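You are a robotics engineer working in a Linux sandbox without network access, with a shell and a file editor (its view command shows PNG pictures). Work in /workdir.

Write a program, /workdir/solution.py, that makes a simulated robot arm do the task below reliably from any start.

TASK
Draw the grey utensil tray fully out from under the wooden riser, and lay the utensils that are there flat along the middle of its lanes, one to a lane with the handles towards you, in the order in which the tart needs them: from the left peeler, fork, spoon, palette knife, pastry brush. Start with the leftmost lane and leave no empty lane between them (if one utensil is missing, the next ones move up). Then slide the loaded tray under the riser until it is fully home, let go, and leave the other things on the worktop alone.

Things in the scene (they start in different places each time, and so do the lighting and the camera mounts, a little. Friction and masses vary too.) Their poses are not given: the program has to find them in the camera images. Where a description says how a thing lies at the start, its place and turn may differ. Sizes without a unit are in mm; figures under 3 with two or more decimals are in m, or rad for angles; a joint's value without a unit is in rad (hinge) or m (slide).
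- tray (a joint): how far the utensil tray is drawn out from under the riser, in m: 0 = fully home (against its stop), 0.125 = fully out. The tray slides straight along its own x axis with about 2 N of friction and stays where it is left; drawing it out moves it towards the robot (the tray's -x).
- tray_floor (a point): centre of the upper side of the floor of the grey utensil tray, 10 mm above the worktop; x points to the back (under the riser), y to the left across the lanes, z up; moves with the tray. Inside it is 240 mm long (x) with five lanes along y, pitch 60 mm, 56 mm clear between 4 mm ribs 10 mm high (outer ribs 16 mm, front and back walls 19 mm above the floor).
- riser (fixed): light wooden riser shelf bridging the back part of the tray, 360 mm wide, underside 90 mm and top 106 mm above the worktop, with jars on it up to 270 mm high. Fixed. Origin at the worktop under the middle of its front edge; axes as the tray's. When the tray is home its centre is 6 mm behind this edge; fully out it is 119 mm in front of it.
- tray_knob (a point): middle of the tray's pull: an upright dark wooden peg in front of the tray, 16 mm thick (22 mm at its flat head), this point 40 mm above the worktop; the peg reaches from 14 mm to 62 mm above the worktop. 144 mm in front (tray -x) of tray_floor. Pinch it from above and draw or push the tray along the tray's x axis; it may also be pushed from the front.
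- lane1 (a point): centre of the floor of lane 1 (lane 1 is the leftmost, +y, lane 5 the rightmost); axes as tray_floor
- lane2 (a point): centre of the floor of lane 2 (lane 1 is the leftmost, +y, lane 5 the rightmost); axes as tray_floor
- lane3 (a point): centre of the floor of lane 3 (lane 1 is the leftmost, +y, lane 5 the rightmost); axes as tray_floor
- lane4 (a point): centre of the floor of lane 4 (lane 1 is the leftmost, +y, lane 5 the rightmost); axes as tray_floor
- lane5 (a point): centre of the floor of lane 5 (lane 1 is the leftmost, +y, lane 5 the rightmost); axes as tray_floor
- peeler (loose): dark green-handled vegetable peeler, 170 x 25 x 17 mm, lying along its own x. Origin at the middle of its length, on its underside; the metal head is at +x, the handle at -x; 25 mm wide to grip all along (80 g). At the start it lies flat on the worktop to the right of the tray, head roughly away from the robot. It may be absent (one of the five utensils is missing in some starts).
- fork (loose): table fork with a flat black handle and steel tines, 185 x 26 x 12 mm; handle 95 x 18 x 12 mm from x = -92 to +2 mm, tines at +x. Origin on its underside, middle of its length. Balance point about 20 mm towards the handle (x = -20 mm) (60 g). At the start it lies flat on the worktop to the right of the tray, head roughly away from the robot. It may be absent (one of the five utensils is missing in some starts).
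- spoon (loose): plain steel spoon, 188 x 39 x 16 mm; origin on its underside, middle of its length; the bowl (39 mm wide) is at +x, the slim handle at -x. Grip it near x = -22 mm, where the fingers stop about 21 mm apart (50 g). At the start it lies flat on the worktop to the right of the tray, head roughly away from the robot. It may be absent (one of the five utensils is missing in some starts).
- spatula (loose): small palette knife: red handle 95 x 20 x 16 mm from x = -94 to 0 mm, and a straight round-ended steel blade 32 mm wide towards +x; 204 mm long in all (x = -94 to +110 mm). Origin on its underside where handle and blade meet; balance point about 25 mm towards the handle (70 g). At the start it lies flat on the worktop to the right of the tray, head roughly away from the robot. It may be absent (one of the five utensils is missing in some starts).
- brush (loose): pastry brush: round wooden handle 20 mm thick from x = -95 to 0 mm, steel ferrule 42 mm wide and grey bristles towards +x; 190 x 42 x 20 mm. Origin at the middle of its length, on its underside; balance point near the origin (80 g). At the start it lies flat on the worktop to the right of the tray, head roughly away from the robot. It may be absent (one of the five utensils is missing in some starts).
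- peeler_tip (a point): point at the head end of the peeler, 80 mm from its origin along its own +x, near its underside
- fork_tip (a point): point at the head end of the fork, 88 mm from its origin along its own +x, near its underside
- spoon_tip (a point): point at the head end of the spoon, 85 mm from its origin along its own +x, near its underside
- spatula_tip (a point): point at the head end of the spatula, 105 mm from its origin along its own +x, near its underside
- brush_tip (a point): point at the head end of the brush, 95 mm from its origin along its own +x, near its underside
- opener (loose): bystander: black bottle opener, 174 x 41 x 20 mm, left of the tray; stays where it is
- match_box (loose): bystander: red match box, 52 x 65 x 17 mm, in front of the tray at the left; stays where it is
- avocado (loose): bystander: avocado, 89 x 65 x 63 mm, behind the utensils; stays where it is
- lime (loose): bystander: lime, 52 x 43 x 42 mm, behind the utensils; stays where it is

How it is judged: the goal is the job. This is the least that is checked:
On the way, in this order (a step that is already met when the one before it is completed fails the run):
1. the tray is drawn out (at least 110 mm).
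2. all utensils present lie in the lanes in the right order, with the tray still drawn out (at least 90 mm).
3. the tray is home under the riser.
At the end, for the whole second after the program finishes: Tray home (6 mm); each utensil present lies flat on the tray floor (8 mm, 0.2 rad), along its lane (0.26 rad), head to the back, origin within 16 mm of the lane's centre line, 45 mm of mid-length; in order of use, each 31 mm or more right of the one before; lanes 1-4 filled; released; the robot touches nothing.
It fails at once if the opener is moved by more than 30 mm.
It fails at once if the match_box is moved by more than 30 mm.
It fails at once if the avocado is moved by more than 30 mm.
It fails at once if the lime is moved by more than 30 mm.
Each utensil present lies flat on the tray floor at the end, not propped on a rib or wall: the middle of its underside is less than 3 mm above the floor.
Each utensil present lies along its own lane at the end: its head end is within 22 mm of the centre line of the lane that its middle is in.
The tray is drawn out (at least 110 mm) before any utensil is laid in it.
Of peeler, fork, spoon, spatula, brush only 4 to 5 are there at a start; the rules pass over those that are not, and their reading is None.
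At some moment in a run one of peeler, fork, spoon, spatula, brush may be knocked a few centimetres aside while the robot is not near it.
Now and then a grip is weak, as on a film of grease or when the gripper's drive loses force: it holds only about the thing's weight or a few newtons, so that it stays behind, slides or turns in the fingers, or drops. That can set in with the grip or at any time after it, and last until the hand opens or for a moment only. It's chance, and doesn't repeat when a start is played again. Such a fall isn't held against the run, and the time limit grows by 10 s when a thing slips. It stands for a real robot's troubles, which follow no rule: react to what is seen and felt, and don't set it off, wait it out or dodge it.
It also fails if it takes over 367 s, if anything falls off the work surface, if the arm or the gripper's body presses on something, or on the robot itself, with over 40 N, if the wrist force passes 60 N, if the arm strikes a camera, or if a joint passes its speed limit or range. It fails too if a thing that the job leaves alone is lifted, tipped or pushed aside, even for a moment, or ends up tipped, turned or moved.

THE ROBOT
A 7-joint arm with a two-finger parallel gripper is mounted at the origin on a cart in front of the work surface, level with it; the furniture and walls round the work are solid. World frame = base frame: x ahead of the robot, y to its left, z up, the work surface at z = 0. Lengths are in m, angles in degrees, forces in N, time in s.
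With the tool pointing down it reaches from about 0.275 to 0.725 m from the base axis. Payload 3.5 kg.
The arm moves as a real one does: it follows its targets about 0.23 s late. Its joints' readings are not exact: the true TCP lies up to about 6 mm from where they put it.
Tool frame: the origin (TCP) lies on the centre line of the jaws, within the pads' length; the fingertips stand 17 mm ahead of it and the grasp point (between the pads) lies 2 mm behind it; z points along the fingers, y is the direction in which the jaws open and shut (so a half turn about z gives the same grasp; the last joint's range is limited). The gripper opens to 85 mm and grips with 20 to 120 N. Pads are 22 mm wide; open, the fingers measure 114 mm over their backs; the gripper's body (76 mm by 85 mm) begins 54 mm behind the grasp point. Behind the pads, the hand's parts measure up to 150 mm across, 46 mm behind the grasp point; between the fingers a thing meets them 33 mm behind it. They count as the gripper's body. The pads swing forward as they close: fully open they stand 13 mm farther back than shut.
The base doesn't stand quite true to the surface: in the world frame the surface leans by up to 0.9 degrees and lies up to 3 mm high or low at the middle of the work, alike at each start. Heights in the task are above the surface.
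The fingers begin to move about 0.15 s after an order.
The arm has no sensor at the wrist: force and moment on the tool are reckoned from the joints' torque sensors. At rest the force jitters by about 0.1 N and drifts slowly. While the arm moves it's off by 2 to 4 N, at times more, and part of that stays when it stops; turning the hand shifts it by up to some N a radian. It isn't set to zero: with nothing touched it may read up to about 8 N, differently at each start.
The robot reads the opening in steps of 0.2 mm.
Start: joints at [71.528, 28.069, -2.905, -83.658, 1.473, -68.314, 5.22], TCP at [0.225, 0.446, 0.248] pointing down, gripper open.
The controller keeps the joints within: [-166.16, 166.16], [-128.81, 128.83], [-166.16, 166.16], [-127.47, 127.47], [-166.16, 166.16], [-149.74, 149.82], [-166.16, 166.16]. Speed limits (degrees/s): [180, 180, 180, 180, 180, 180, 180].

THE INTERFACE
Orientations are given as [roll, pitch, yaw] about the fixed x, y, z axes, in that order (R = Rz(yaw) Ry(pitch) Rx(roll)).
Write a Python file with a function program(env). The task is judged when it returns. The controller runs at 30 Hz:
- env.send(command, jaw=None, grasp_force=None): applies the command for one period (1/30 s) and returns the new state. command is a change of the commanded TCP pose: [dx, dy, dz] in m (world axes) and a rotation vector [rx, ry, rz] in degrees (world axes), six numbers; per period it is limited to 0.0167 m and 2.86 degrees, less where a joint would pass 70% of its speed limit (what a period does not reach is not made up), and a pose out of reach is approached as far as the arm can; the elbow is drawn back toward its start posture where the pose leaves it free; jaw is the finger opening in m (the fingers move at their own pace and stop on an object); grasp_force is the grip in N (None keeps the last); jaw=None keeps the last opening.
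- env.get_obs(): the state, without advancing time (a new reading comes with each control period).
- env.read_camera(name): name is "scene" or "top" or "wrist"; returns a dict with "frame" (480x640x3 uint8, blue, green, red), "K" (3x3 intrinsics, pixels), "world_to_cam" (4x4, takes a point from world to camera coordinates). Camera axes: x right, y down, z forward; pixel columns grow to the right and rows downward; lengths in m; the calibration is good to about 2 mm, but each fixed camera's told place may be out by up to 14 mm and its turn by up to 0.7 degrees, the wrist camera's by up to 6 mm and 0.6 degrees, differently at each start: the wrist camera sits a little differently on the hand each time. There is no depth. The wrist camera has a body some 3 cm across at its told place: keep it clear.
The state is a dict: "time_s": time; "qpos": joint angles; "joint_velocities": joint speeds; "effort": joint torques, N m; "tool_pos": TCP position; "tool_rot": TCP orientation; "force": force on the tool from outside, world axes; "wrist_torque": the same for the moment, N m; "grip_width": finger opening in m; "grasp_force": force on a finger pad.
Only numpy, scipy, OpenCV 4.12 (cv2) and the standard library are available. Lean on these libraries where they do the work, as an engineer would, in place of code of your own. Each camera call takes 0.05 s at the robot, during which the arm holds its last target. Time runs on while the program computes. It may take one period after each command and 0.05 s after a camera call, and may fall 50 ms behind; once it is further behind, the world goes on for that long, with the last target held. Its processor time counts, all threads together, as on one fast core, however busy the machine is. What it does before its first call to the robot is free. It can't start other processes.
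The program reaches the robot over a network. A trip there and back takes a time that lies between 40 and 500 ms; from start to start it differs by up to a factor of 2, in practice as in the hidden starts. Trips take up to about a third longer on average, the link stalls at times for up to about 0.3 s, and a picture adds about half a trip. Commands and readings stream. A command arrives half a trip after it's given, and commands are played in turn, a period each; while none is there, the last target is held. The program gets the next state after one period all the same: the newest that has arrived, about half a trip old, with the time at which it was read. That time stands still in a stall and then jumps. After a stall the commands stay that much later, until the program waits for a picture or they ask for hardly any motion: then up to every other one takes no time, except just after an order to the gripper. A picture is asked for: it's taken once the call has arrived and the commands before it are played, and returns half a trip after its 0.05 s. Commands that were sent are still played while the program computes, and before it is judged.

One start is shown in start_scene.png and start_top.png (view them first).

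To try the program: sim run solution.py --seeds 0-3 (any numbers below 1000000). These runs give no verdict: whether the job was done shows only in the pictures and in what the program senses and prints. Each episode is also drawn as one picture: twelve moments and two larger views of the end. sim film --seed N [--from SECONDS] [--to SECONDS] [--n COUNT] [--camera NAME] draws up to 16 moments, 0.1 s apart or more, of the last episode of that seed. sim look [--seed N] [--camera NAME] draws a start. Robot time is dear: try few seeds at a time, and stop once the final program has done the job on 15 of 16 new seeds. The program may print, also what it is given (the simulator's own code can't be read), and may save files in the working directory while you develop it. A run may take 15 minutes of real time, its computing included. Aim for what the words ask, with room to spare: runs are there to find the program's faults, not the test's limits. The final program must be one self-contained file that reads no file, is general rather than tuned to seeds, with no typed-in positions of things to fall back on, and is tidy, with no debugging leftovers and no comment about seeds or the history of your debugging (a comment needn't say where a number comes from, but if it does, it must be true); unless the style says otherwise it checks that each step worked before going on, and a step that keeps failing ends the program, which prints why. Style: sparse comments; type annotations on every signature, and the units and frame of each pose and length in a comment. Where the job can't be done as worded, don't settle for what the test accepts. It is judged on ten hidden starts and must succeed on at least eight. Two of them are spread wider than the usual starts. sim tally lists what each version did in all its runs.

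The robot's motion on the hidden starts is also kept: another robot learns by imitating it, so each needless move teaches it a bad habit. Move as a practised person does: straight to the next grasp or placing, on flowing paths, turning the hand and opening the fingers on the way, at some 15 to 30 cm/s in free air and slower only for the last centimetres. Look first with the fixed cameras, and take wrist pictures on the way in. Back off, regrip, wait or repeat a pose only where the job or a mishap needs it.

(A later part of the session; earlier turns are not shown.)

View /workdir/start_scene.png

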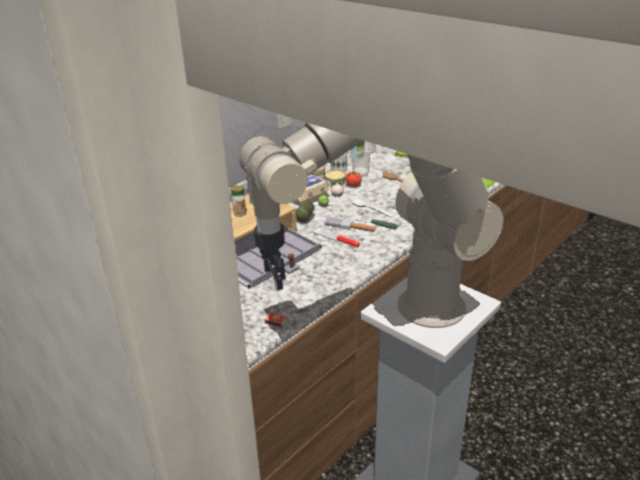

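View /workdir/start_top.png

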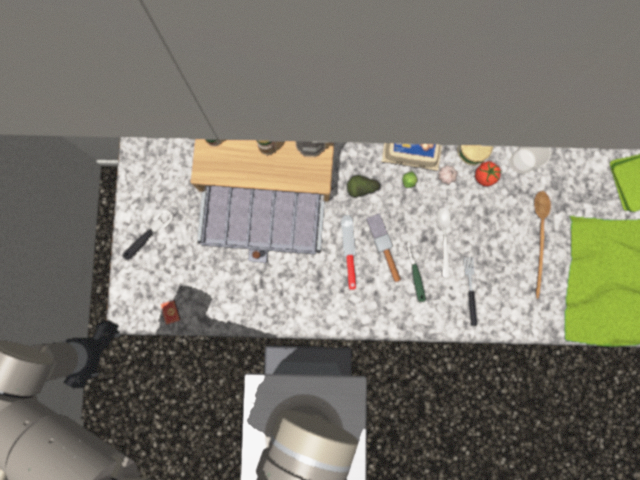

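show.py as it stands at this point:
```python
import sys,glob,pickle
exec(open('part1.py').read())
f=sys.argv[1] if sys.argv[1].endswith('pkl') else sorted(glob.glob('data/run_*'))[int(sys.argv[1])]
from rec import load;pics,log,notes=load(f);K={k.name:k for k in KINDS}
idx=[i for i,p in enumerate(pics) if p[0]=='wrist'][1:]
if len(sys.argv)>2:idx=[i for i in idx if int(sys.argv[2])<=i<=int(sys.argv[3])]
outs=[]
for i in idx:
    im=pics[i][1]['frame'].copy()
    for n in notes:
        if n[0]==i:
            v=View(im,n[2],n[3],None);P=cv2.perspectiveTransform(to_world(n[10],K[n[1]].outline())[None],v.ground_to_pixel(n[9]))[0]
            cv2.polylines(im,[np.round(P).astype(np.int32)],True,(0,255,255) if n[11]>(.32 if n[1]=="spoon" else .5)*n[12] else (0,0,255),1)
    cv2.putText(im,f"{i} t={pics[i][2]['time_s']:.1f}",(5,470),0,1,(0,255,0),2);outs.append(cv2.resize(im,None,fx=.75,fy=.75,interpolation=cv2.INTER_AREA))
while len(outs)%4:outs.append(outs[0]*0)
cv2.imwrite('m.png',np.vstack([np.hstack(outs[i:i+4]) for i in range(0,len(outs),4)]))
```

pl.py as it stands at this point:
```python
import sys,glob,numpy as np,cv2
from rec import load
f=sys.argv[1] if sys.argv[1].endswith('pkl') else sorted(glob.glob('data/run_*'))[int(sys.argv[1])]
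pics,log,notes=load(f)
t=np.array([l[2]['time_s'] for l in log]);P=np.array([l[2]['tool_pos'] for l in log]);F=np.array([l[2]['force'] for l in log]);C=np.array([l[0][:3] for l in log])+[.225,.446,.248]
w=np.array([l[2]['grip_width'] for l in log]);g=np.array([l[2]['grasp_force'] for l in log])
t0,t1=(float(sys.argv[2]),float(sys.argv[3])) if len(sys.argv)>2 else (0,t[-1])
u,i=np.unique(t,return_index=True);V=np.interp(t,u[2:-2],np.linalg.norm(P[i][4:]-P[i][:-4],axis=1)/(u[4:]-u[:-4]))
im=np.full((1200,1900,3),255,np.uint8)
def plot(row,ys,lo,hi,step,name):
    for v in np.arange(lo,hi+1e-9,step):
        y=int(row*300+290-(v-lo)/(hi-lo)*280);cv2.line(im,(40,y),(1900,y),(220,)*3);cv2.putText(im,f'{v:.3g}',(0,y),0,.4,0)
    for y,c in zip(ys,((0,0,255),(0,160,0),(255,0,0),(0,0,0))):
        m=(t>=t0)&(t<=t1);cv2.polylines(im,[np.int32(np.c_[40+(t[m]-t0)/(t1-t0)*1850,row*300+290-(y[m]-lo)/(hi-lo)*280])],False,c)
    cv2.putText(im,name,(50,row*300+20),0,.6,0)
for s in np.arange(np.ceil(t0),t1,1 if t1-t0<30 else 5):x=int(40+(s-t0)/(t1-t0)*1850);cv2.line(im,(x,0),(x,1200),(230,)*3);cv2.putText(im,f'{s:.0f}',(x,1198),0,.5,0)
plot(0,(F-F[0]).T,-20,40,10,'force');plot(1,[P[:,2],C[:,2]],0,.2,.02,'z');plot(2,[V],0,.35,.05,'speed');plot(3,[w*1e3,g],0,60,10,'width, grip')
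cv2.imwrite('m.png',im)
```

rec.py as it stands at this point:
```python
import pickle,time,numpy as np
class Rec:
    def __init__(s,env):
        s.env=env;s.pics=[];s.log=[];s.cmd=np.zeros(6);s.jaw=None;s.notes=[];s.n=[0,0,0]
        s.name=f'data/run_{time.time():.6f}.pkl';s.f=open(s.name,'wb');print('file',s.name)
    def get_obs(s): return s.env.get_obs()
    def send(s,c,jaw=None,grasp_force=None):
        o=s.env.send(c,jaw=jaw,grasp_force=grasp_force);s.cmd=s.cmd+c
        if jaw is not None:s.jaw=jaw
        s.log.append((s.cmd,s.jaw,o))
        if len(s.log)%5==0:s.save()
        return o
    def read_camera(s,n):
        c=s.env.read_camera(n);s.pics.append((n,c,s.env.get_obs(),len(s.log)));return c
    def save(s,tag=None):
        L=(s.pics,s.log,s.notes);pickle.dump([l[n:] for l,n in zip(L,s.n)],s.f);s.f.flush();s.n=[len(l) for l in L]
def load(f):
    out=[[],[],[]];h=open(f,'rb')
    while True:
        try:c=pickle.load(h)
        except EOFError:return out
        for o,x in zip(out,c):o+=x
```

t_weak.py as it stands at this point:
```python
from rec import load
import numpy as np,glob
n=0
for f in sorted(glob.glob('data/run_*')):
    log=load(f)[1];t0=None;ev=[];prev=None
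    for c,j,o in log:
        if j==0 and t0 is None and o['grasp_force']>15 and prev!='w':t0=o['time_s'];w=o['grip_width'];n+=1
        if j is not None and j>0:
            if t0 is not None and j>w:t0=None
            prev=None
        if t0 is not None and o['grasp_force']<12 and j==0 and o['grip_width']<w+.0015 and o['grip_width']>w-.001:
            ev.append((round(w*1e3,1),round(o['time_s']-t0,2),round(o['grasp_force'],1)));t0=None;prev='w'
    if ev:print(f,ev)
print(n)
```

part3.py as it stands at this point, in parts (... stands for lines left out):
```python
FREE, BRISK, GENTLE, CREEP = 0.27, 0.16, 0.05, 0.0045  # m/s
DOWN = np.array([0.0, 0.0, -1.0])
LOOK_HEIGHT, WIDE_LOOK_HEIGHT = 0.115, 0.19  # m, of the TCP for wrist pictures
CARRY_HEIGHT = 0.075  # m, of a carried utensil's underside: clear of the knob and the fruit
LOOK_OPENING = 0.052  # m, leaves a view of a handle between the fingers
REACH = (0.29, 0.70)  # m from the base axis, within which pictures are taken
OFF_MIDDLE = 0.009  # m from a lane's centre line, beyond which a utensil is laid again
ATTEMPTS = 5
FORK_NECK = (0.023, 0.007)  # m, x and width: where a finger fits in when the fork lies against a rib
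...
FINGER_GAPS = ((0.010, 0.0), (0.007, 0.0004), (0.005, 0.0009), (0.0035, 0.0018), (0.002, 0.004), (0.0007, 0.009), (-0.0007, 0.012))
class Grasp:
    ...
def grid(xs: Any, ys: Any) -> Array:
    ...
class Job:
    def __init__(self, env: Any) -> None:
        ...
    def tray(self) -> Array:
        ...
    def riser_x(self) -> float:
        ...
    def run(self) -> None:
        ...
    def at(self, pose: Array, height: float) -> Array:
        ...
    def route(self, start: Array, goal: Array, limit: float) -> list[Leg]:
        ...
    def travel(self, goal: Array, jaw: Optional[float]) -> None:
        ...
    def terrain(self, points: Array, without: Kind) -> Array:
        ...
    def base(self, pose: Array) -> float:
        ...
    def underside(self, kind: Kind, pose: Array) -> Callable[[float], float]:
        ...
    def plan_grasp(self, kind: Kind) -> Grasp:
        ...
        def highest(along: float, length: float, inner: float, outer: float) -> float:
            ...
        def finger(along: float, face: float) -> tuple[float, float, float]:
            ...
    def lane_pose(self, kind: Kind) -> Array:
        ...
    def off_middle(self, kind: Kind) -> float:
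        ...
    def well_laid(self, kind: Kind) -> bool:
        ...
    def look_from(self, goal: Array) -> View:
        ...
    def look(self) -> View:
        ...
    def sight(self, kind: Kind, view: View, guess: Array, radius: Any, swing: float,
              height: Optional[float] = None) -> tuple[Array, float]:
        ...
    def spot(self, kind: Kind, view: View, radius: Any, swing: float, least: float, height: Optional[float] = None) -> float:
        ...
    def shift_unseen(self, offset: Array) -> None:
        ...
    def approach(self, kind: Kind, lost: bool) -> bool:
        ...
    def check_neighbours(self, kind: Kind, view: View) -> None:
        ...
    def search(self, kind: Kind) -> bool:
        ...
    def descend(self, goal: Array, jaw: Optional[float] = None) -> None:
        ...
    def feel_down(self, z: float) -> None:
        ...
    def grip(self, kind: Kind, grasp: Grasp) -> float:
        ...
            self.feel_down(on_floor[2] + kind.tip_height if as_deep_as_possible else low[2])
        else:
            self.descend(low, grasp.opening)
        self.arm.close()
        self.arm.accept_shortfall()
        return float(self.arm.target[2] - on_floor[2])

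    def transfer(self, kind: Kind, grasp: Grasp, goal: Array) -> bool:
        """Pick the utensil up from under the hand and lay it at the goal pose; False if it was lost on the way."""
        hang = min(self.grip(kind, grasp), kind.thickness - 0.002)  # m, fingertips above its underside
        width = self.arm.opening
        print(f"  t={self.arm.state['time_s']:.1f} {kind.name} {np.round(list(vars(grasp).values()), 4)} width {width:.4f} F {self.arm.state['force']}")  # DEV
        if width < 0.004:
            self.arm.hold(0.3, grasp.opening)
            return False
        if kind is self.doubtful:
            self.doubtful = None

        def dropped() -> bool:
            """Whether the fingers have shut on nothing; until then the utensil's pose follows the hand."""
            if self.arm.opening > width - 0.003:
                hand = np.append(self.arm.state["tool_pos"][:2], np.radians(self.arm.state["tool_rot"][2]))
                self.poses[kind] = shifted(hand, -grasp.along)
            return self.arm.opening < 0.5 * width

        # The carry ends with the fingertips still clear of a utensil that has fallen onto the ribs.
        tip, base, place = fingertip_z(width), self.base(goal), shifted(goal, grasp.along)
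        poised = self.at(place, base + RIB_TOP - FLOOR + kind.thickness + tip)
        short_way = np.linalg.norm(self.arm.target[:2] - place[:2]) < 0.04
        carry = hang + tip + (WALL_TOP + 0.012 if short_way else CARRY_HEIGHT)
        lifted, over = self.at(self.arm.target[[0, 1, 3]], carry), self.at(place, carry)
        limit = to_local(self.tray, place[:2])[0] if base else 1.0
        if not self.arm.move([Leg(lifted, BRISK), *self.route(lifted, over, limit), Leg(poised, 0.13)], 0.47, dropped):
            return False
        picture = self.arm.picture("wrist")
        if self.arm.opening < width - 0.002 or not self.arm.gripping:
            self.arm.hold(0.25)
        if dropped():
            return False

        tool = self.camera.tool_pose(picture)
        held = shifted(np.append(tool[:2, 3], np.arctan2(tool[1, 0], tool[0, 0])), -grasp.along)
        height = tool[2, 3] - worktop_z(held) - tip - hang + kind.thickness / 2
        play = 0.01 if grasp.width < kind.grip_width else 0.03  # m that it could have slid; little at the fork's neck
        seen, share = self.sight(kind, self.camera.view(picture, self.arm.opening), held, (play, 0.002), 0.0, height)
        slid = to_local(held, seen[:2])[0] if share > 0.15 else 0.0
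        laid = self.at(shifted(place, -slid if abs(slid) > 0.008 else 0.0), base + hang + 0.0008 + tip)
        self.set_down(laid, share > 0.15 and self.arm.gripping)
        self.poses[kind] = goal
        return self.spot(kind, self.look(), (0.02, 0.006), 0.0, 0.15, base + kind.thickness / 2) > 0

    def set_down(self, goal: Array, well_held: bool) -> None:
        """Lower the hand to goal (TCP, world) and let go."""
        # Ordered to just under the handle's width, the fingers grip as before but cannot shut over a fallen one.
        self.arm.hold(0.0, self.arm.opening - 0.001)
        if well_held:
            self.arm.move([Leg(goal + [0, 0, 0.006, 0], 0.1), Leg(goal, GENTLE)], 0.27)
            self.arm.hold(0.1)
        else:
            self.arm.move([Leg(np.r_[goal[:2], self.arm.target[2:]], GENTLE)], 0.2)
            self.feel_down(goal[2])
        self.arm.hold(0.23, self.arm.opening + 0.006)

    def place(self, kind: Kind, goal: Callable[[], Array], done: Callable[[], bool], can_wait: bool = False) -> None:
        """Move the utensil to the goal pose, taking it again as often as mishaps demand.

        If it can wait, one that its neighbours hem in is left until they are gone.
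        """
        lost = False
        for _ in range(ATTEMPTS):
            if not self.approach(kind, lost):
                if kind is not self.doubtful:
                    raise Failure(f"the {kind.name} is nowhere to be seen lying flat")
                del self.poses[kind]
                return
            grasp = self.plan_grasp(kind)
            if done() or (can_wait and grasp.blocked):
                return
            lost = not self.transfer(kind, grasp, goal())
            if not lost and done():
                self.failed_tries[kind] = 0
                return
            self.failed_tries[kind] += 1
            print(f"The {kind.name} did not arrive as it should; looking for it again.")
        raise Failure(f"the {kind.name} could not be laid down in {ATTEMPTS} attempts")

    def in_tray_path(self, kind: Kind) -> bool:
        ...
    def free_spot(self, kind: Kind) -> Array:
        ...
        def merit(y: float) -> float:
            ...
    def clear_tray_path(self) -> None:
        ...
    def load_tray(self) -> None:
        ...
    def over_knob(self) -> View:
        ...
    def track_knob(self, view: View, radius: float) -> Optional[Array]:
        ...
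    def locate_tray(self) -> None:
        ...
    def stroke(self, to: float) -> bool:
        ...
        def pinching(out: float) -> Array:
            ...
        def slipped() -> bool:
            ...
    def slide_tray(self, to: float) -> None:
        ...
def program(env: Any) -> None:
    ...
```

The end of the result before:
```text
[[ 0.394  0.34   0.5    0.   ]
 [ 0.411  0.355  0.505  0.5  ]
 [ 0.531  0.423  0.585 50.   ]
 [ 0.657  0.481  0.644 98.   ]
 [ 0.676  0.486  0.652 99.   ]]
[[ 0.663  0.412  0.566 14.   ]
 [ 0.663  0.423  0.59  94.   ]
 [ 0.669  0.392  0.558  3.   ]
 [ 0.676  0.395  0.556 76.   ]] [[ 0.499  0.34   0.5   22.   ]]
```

```bash
cd /workdir && sim run dev2.py --seeds 22,76 | grep -v '^        sight\| look [0-9]' | cut -c1-190
```

```text
seed 22: stopped at 44.71 s: the force at the wrist passed 60 N (44.71 s, 0.81 s of it while the program computed)
  peaks (forces smoothed over 0.04 s; joint_speed as a share of its limit): {'wrist_N': 60.28, 'joint_speed': 0.27}
  printed:
    file data/run_1799228062.082421.pkl
    tray [0.58  0.13  0.032] 0.0133 palet [ 0.39  -0.363 -0.048] 0.70 peele [ 0.384 -0.488 -0.202] 0.57 brush [ 0.653 -0.652 -0.21 ] 0.29 fork [ 0.445 -0.199 -0.03 ] 0.70 spoon [ 0.553 -0.28
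      knob [8.724 4.895] 0.78 [1.819 1.819]
       INJECT knob slip
      t=7.0 stroke held True felt True w 0.0206 F 5.6 [  5.821  -7.039 -13.473] out 0.1252
      knob out 0.1244 across -0.0003 score 0.71
      t=12.6 peeler [-0.02   0.     0.025  0.045  0.005  0.     0.   ] width 0.0244 F [-1.77  -0.483  5.996]
      t=22.6 fork [-0.02   0.     0.018  0.038  0.003  0.     0.   ] width 0.0173 F [-0.727 -2.075 -6.226]
      t=31.5 spoon [-0.022  0.     0.025  0.045  0.003  0.     0.   ] width 0.0259 F [-1.114 -2.991 -5.606]
      t=40.5 palette knife [-0.025  0.     0.02   0.04   0.004  0.     0.   ] width 0.0193 F [-1.39  -0.685 -0.441]
seed 76: ran (68.77 s, 1.02 s of it while the program computed)
  peaks (forces smoothed over 0.04 s; joint_speed as a share of its limit): {'wrist_N': 26.61, 'joint_speed': 0.25}
  printed:
    file data/run_1799228061.916129.pkl
    tray [0.59  0.206 0.06 ] 0.0025 palet [ 0.437 -0.046  0.108] 0.61 peele [ 0.477 -0.27  -0.111] 0.55 brush [ 0.393 -0.181 -0.172] 0.57 fork [ 0.441 -0.345 -0.081] 0.62 spoon [ 0.509 -0.43
      knob [  2.122 -13.84 ] 0.74 [2.538 3.438]
       INJECT knob slip
      t=6.1 stroke held False felt False w 0.0000 F 1.1 [ 1.025  0.701 -2.105] out 0.0672
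    The tray did not reach its stop; taking the knob again.
      knob out 0.0297 across -0.0004 score 0.82
      t=11.0 stroke held True felt True w 0.0206 F 6.0 [ 6.284 -7.063 -2.368] out 0.1255
      knob out 0.1248 across -0.0002 score 0.71
      t=16.0 peeler [-0.02   0.     0.025  0.045  0.005  0.     0.   ] width 0.0244 F [ 7.417  4.214 18.827]
      t=26.0 fork [-0.02   0.     0.018  0.038  0.003  0.     0.   ] width 0.0173 F [6.107 2.27  4.063]
      t=36.4 spoon [-0.022  0.     0.025  0.045  0.003  0.     0.   ] width 0.0259 F [ 6.153  3.146 11.177]
      t=45.2 palette knife [-0.025  0.     0.02   0.04   0.004  0.     0.   ] width 0.0194 F [ 6.273  4.259 15.811]
      t=52.6 brush [-0.017  0.     0.02   0.04   0.004  0.     0.   ] width 0.0181 F [ 6.414  4.288 14.376]
      knob out 0.1260 across 0.0003 score 0.70
       INJECT knob slip
      t=61.3 stroke held False felt False w 0.0000 F 0.1 [-0.05  -0.525  0.267] out 0.0577
    The tray did not reach its stop; taking the knob again.
      knob out 0.0981 across -0.0002 score 0.71
      t=66.0 stroke held True felt True w 0.0206 F 8.3 [-8.262 -0.687 16.718] out 0.0001
      knob out -0.0001 across -0.0001 score 0.71
    Done: peeler, fork, spoon, palette knife, brush laid in the tray, and the tray is home.
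seed 22 drawn, picture: /workdir/pics/film_32_22.png
seed 76 drawn, picture: /workdir/pics/film_32_76.png
2 run
```

```bash
cd /workdir && python3 show.py data/run_1799228062.082421.pkl 11 16; cp m.png m1.png; python3 pl.py data/run_1799228062.082421.pkl 38 45; sim film --seed 22 --from 43.2 --to 44.7 --n 8 --camera wrist
```

View /workdir/m1.png

View /workdir/m.png

View /workdir/pics/film_32_22.png

```text
picture: /workdir/pics/part_2_22.png
```

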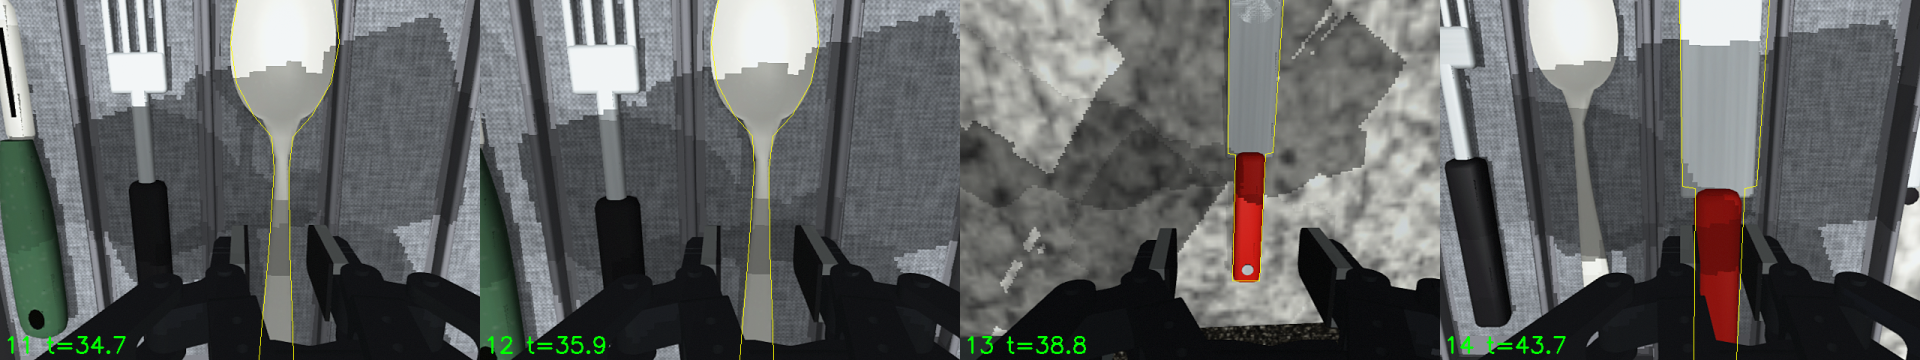

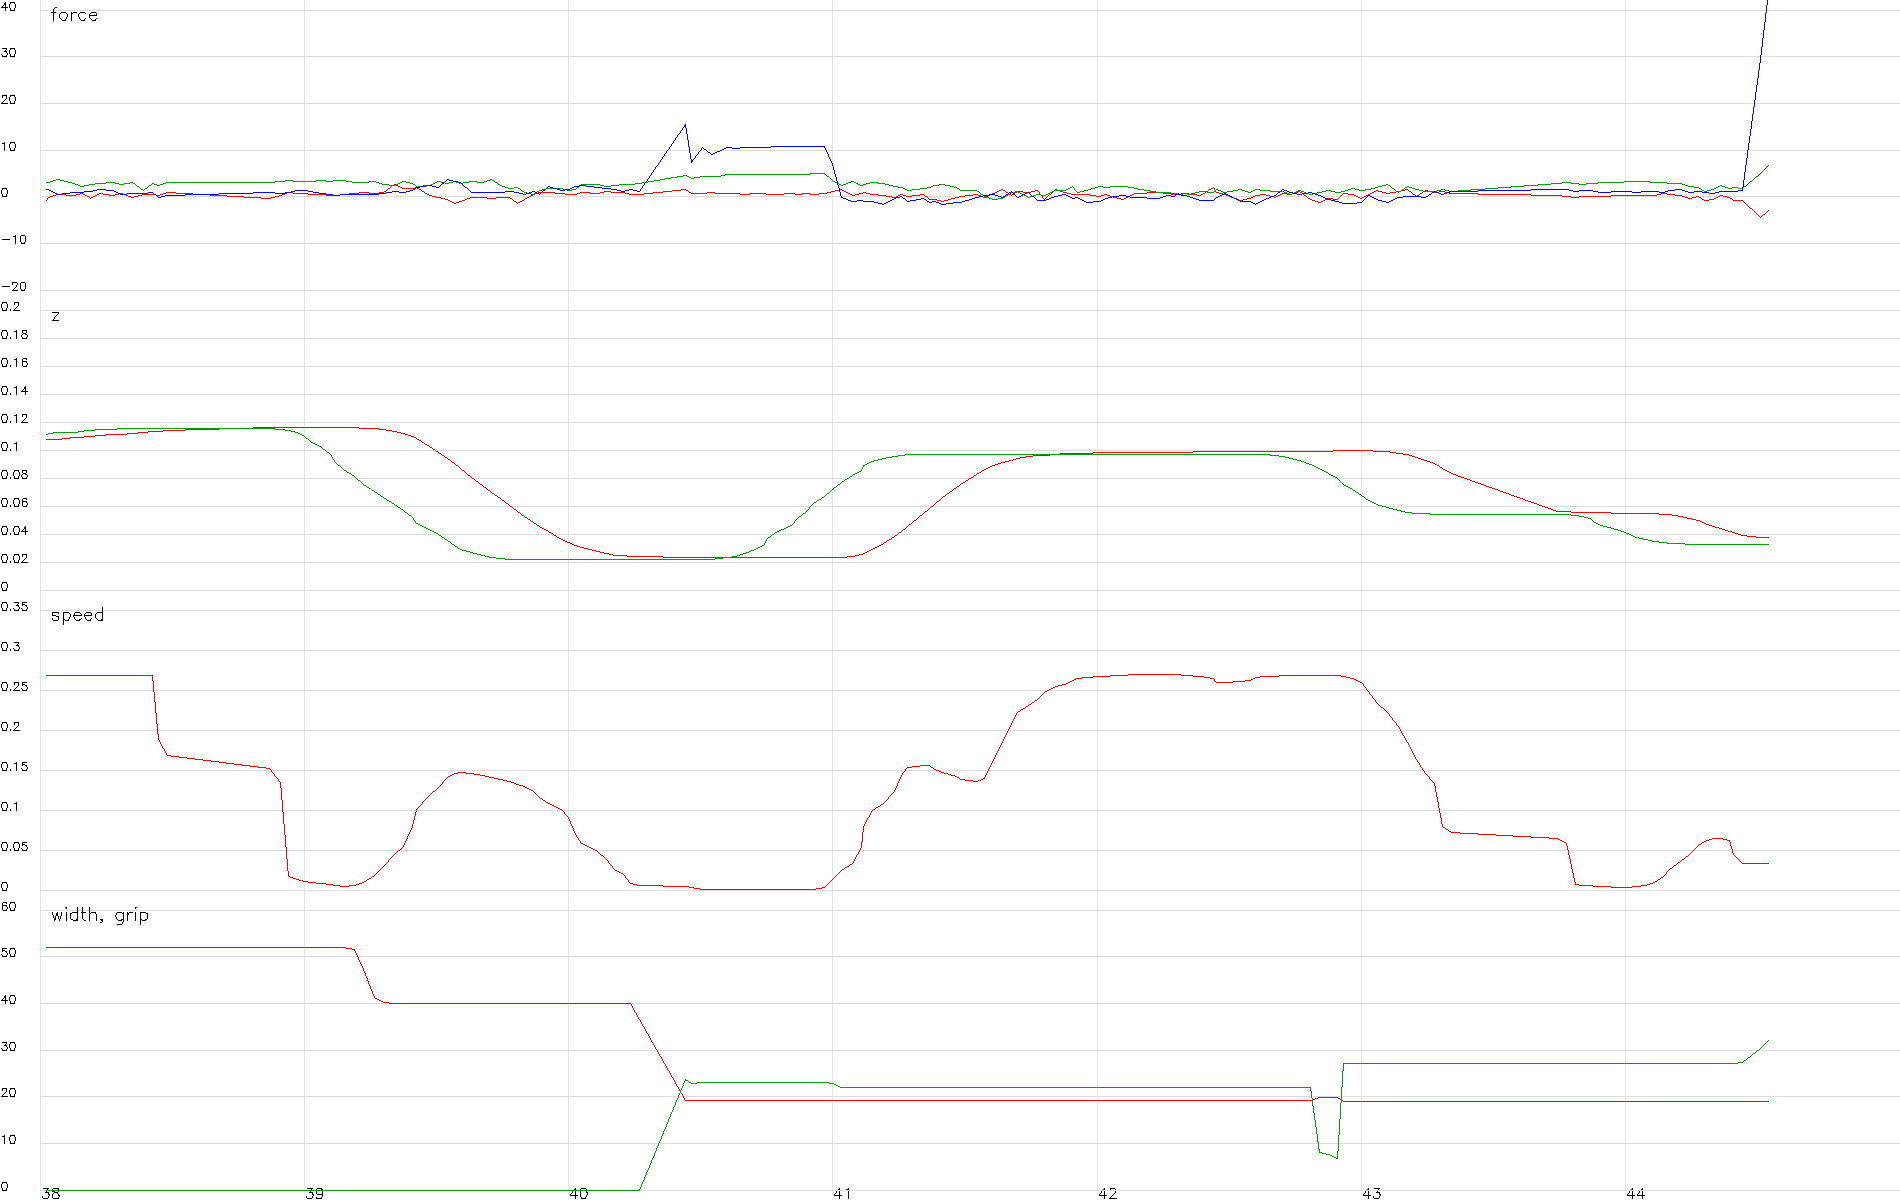

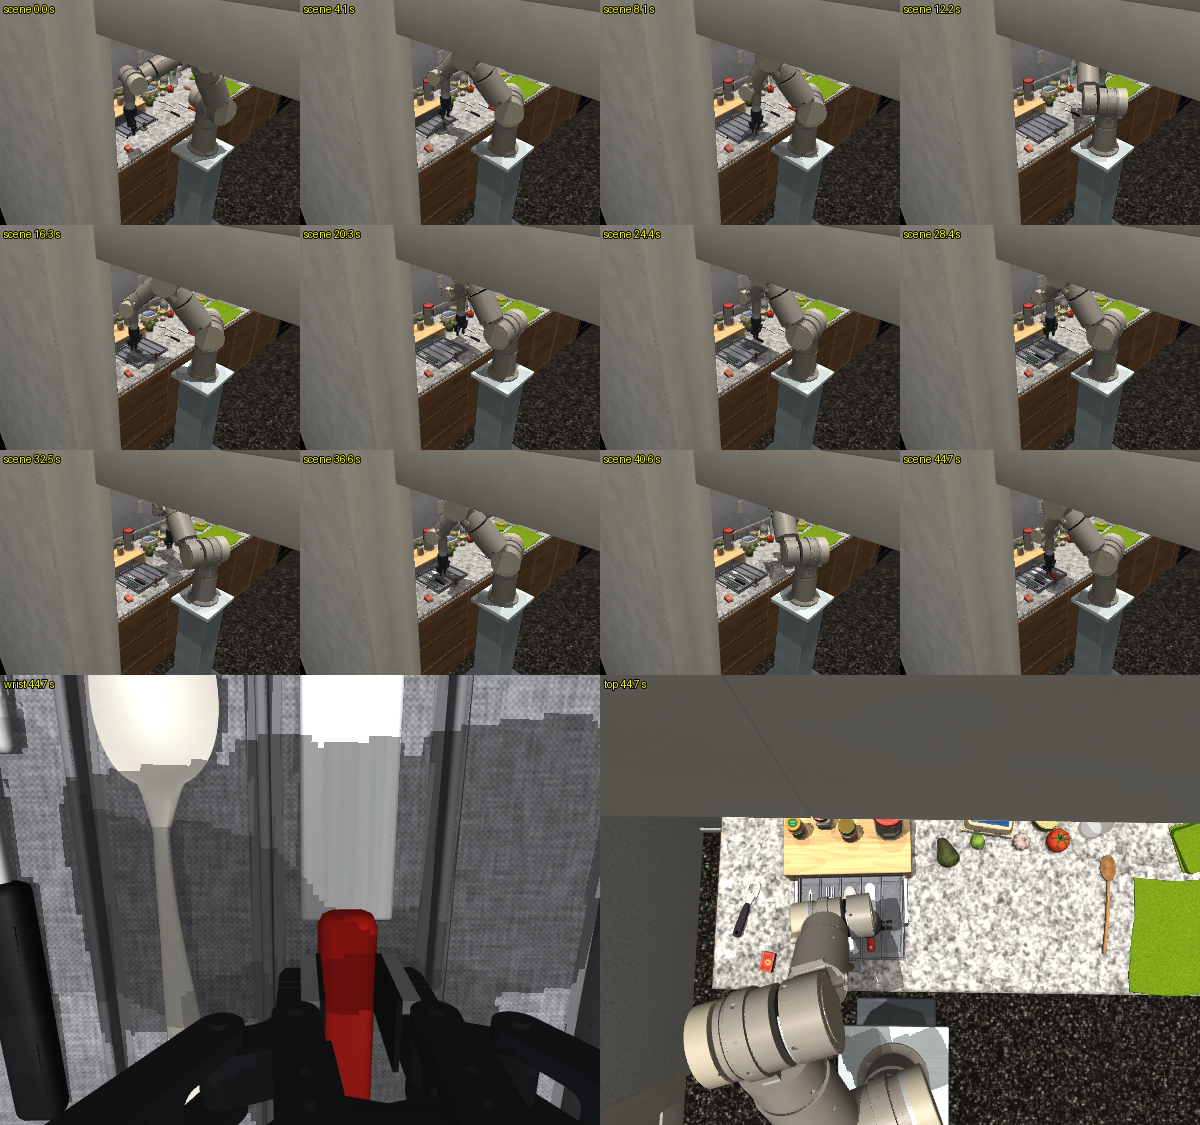

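```bash
cd /workdir && cat > t_weak.py <<'E'
from rec import load
import numpy as np,glob
R=[]
for f in sorted(glob.glob('data/run_*')):
    pics,log,notes=load(f);k0=None;at={p[3]:p for p in pics}
    for k,(c,j,o) in enumerate(log):
        if j==0 and k0 is None and o['grasp_force']>11 and o['tool_pos'][2]<.045:k0=k+1
        if k0 and k+1 in at and k>k0+10:
            S=[l[2] for l in log[k0:k+1]]+[at[k+1][2]]
            F=np.array([s['grasp_force'] for s in S]);W=np.array([s['grip_width'] for s in S])*1e3
            if W.min()>W[0]*.5 and j==0:R.append((f[9:23],round(o['time_s'],1),round(W[0],1),round(np.ptp(W),1),F[8:].min().round(1),F[8:].max().round(1),F[-1].round(1),F[:8].min().round(1),F[:8].max().round(1)))
            k0=None
        if j and j>0:k0=None
A=np.array([r[3:] for r in R]);print(len(R));print(np.percentile(A,[5,50,95],axis=0))
for r in R:
    if r[3]>.05 or r[4]<20.5 or r[5]>24.5:print(*r)
E
python3 t_weak.py
```

```text
80
[[ 0.    20.96  22.3   21.5   20.92  22.295]
 [ 0.    21.9   23.2   21.9   22.15  23.1  ]
 [ 0.515 22.77  26.815 26.53  23.635 25.445]]
1799225628.601 8.4 24.4 0.0 22.0 25.8 22.0 23.5 25.4
1799225628.601 16.9 19.3 0.2 21.7 23.2 21.7 22.0 23.1
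1799225628.936 35.0 26.1 0.8 21.4 21.8 21.5 14.4 22.4
1799226674.312 48.0 19.4 0.8 4.8 27.7 27.7 22.9 23.4
1799226674.355 32.1 25.9 0.2 21.5 22.7 21.6 22.2 22.6
1799226674.355 60.6 6.8 0.0 26.5 26.8 26.5 26.7 26.8
1799226675.301 42.9 18.1 0.5 11.3 13.1 11.3 15.6 22.1
1799226980.212 47.8 6.8 0.0 26.0 26.6 26.0 26.3 26.4
1799227312.186 40.7 6.8 0.0 26.0 26.3 26.0 26.2 26.3
1799227312.190 46.4 20.4 0.0 27.9 31.0 27.9 29.0 30.7
1799227676.122 19.5 24.4 0.5 12.6 27.7 27.7 21.2 23.5
1799227676.456 84.4 19.9 3.3 21.5 23.2 21.5 9.4 24.3
1799228061.916 40.0 25.9 0.5 21.5 22.4 21.6 14.3 22.3
1799228062.082 16.5 24.4 0.0 21.9 24.6 21.9 22.7 24.0
1799228062.082 43.3 19.3 0.8 6.8 27.1 27.1 22.8 23.1
```

```bash
cd /workdir && python3 - <<'E'
s=open('part3.py').read()
def rep(a,b):
    global s
    assert s.count(a)==1,a
    s=s.replace(a,b)
old=s[s.index("    def transfer("):s.index("    def place(")]
rep(old,'''    def transfer(self, kind: Kind, grasp: Grasp, goal: Array) -> bool:
        """Pick the utensil up from under the hand and lay it at the goal pose; False if it was lost on the way."""
        hang = min(self.grip(kind, grasp), kind.thickness - 0.002)  # m, fingertips above its underside
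        hold = Hold(self.arm)
        print(f"  t={self.arm.state['time_s']:.1f} {kind.name} {np.round(list(vars(grasp).values()), 4)} width {hold.width:.4f} F {self.arm.state['force']}")  # DEV
        if hold.width < 0.004:
            self.arm.hold(0.3, grasp.opening)
            return False
        if kind is self.doubtful:
            self.doubtful = None

        # The carry ends with the fingertips still clear of a utensil that has fallen onto the ribs.
        tip, base, place = fingertip_z(hold.width), self.base(goal), shifted(goal, grasp.along)
        poised = self.at(place, base + RIB_TOP - FLOOR + kind.thickness + tip)
        short_way = np.linalg.norm(self.arm.target[:2] - place[:2]) < 0.04
        carry = hang + tip + (WALL_TOP + 0.012 if short_way else CARRY_HEIGHT)
        lifted, over = self.at(self.arm.target[[0, 1, 3]], carry), self.at(place, carry)
        limit = to_local(self.tray, place[:2])[0] if base else 1.0
        legs = [Leg(lifted, BRISK), *self.route(lifted, over, limit), Leg(poised, 0.13)]
        picture = self.arm.picture("wrist") if self.arm.move(legs, 0.47, hold.lost) else None
        if picture is None or hold.lost_at_rest():
            self.poses[kind] = shifted(hold.last_held_at, -grasp.along)
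            return False

        tool = self.camera.tool_pose(picture)
        held = shifted(np.append(tool[:2, 3], np.arctan2(tool[1, 0], tool[0, 0])), -grasp.along)
        height = tool[2, 3] - worktop_z(held) - tip - hang + kind.thickness / 2
        play = 0.01 if grasp.width < kind.grip_width else 0.03  # m that it could have slid; little at the fork's neck
        seen, share = self.sight(kind, self.camera.view(picture, self.arm.opening), held, (play, 0.002), 0.0, height)
        slid = to_local(held, seen[:2])[0] if share > 0.15 else 0.0
        if not hold.steady:
            print(f"The grip on the {kind.name} faltered; setting it down by feel.")
        laid = self.at(shifted(place, -slid if abs(slid) > 0.008 else 0.0), base + hang + 0.001 + tip)
        self.set_down(laid, 0.0 if share > 0.15 and hold.steady else kind.thickness - hang)
        self.poses[kind] = goal
        return self.spot(kind, self.look(), (0.02, 0.006), 0.0, 0.15, base + kind.thickness / 2) > 0

    def set_down(self, goal: Array, sag: float) -> None:
        """Lower the hand to goal (TCP, world) and let go; the utensil may have sunk in the fingers by sag (m)."""
        # Ordered to just under the handle's width, the fingers grip as before but cannot shut over a fallen one.
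        self.arm.hold(0.0, self.arm.opening - 0.001)
        self.arm.move([Leg(goal + [0, 0, sag + 0.006, 0], 0.1), Leg(goal + [0, 0, sag, 0], GENTLE)], 0.27)
        if sag:
            self.feel_down(goal[2])
        self.arm.hold(0.27, self.arm.opening + 0.006)

''')
rep('''def grid(''','''class Hold:
    """What the fingers feel of a utensil, from the moment they have shut on it."""

    def __init__(self, arm: Arm) -> None:
        self.arm = arm
        self.width = arm.opening  # m
        self.last_held_at = arm.target[[0, 1, 3]]  # pose of the hand
        self.forces: list[float] = []  # N, on a pad

    def lost(self) -> bool:
        """Take a reading; True if the fingers have shut on nothing."""
        state = self.arm.state
        self.forces.append(state["grasp_force"])
        if self.arm.opening > self.width - 0.003:
            self.last_held_at = np.append(state["tool_pos"][:2], np.radians(state["tool_rot"][2]))
        return self.arm.opening < 0.5 * self.width

    def lost_at_rest(self) -> bool:
        """The same, but fingers that may be on their way shut are given the time to get there."""
        if self.arm.opening < self.width - 0.002 or not self.arm.gripping:
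            self.arm.hold(0.25)
        return self.lost()

    @property
    def steady(self) -> bool:
        """Whether the grip has kept its force since it settled; after a lapse it comes back harder."""
        return self.forces[-1] > 0.75 * GRIP_FORCE and self.forces[-1] - min(self.forces[8:]) < 3.0


def grid(''')
open('part3.py','w').write(s)
E
cat part1.py part2.py part3.py | grep -v '# DEV' > solution.py; python3 -m pyflakes solution.py 2>&1 | head; awk 'length>125{print FILENAME": "FNR": "length}' solution.py; wc -l solution.py; grep -n "0\.0025\|least_squares\|Sequence" solution.py | head -20
```

```text
solution.py: 283: 126
solution.py: 428: 126
solution.py: 595: 131
solution.py: 764: 127
solution.py: 902: 126
solution.py: 1028: 132
solution.py: 1087: 140
1111 solution.py
10:from typing import Any, Callable, Optional, Sequence
14:from scipy.optimize import least_squares, minimize
128:def fill(shape: Sequence[int], polygon: Array) -> Array:
169:    def __init__(self, view: View, centre: Array, half: Sequence[float], height: float) -> None:
225:    def __init__(self, parts: Sequence[tuple[Array, Any, Any]], rim: int, gap: int = 0) -> None:
460:        self.mount = mount(least_squares(residuals, np.zeros(4), loss="soft_l1", ftol=1e-3).x)
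522:    def move(self, legs: Sequence[Leg], easing: float = 0.4, stop: Optional[Callable[[], bool]] = None) -> bool:
1079:        legs = [Leg(pinching(to - way * 0.006) + settled, 0.13), Leg(pinching(to + way * 0.0025) + settled, 0.045)]
```

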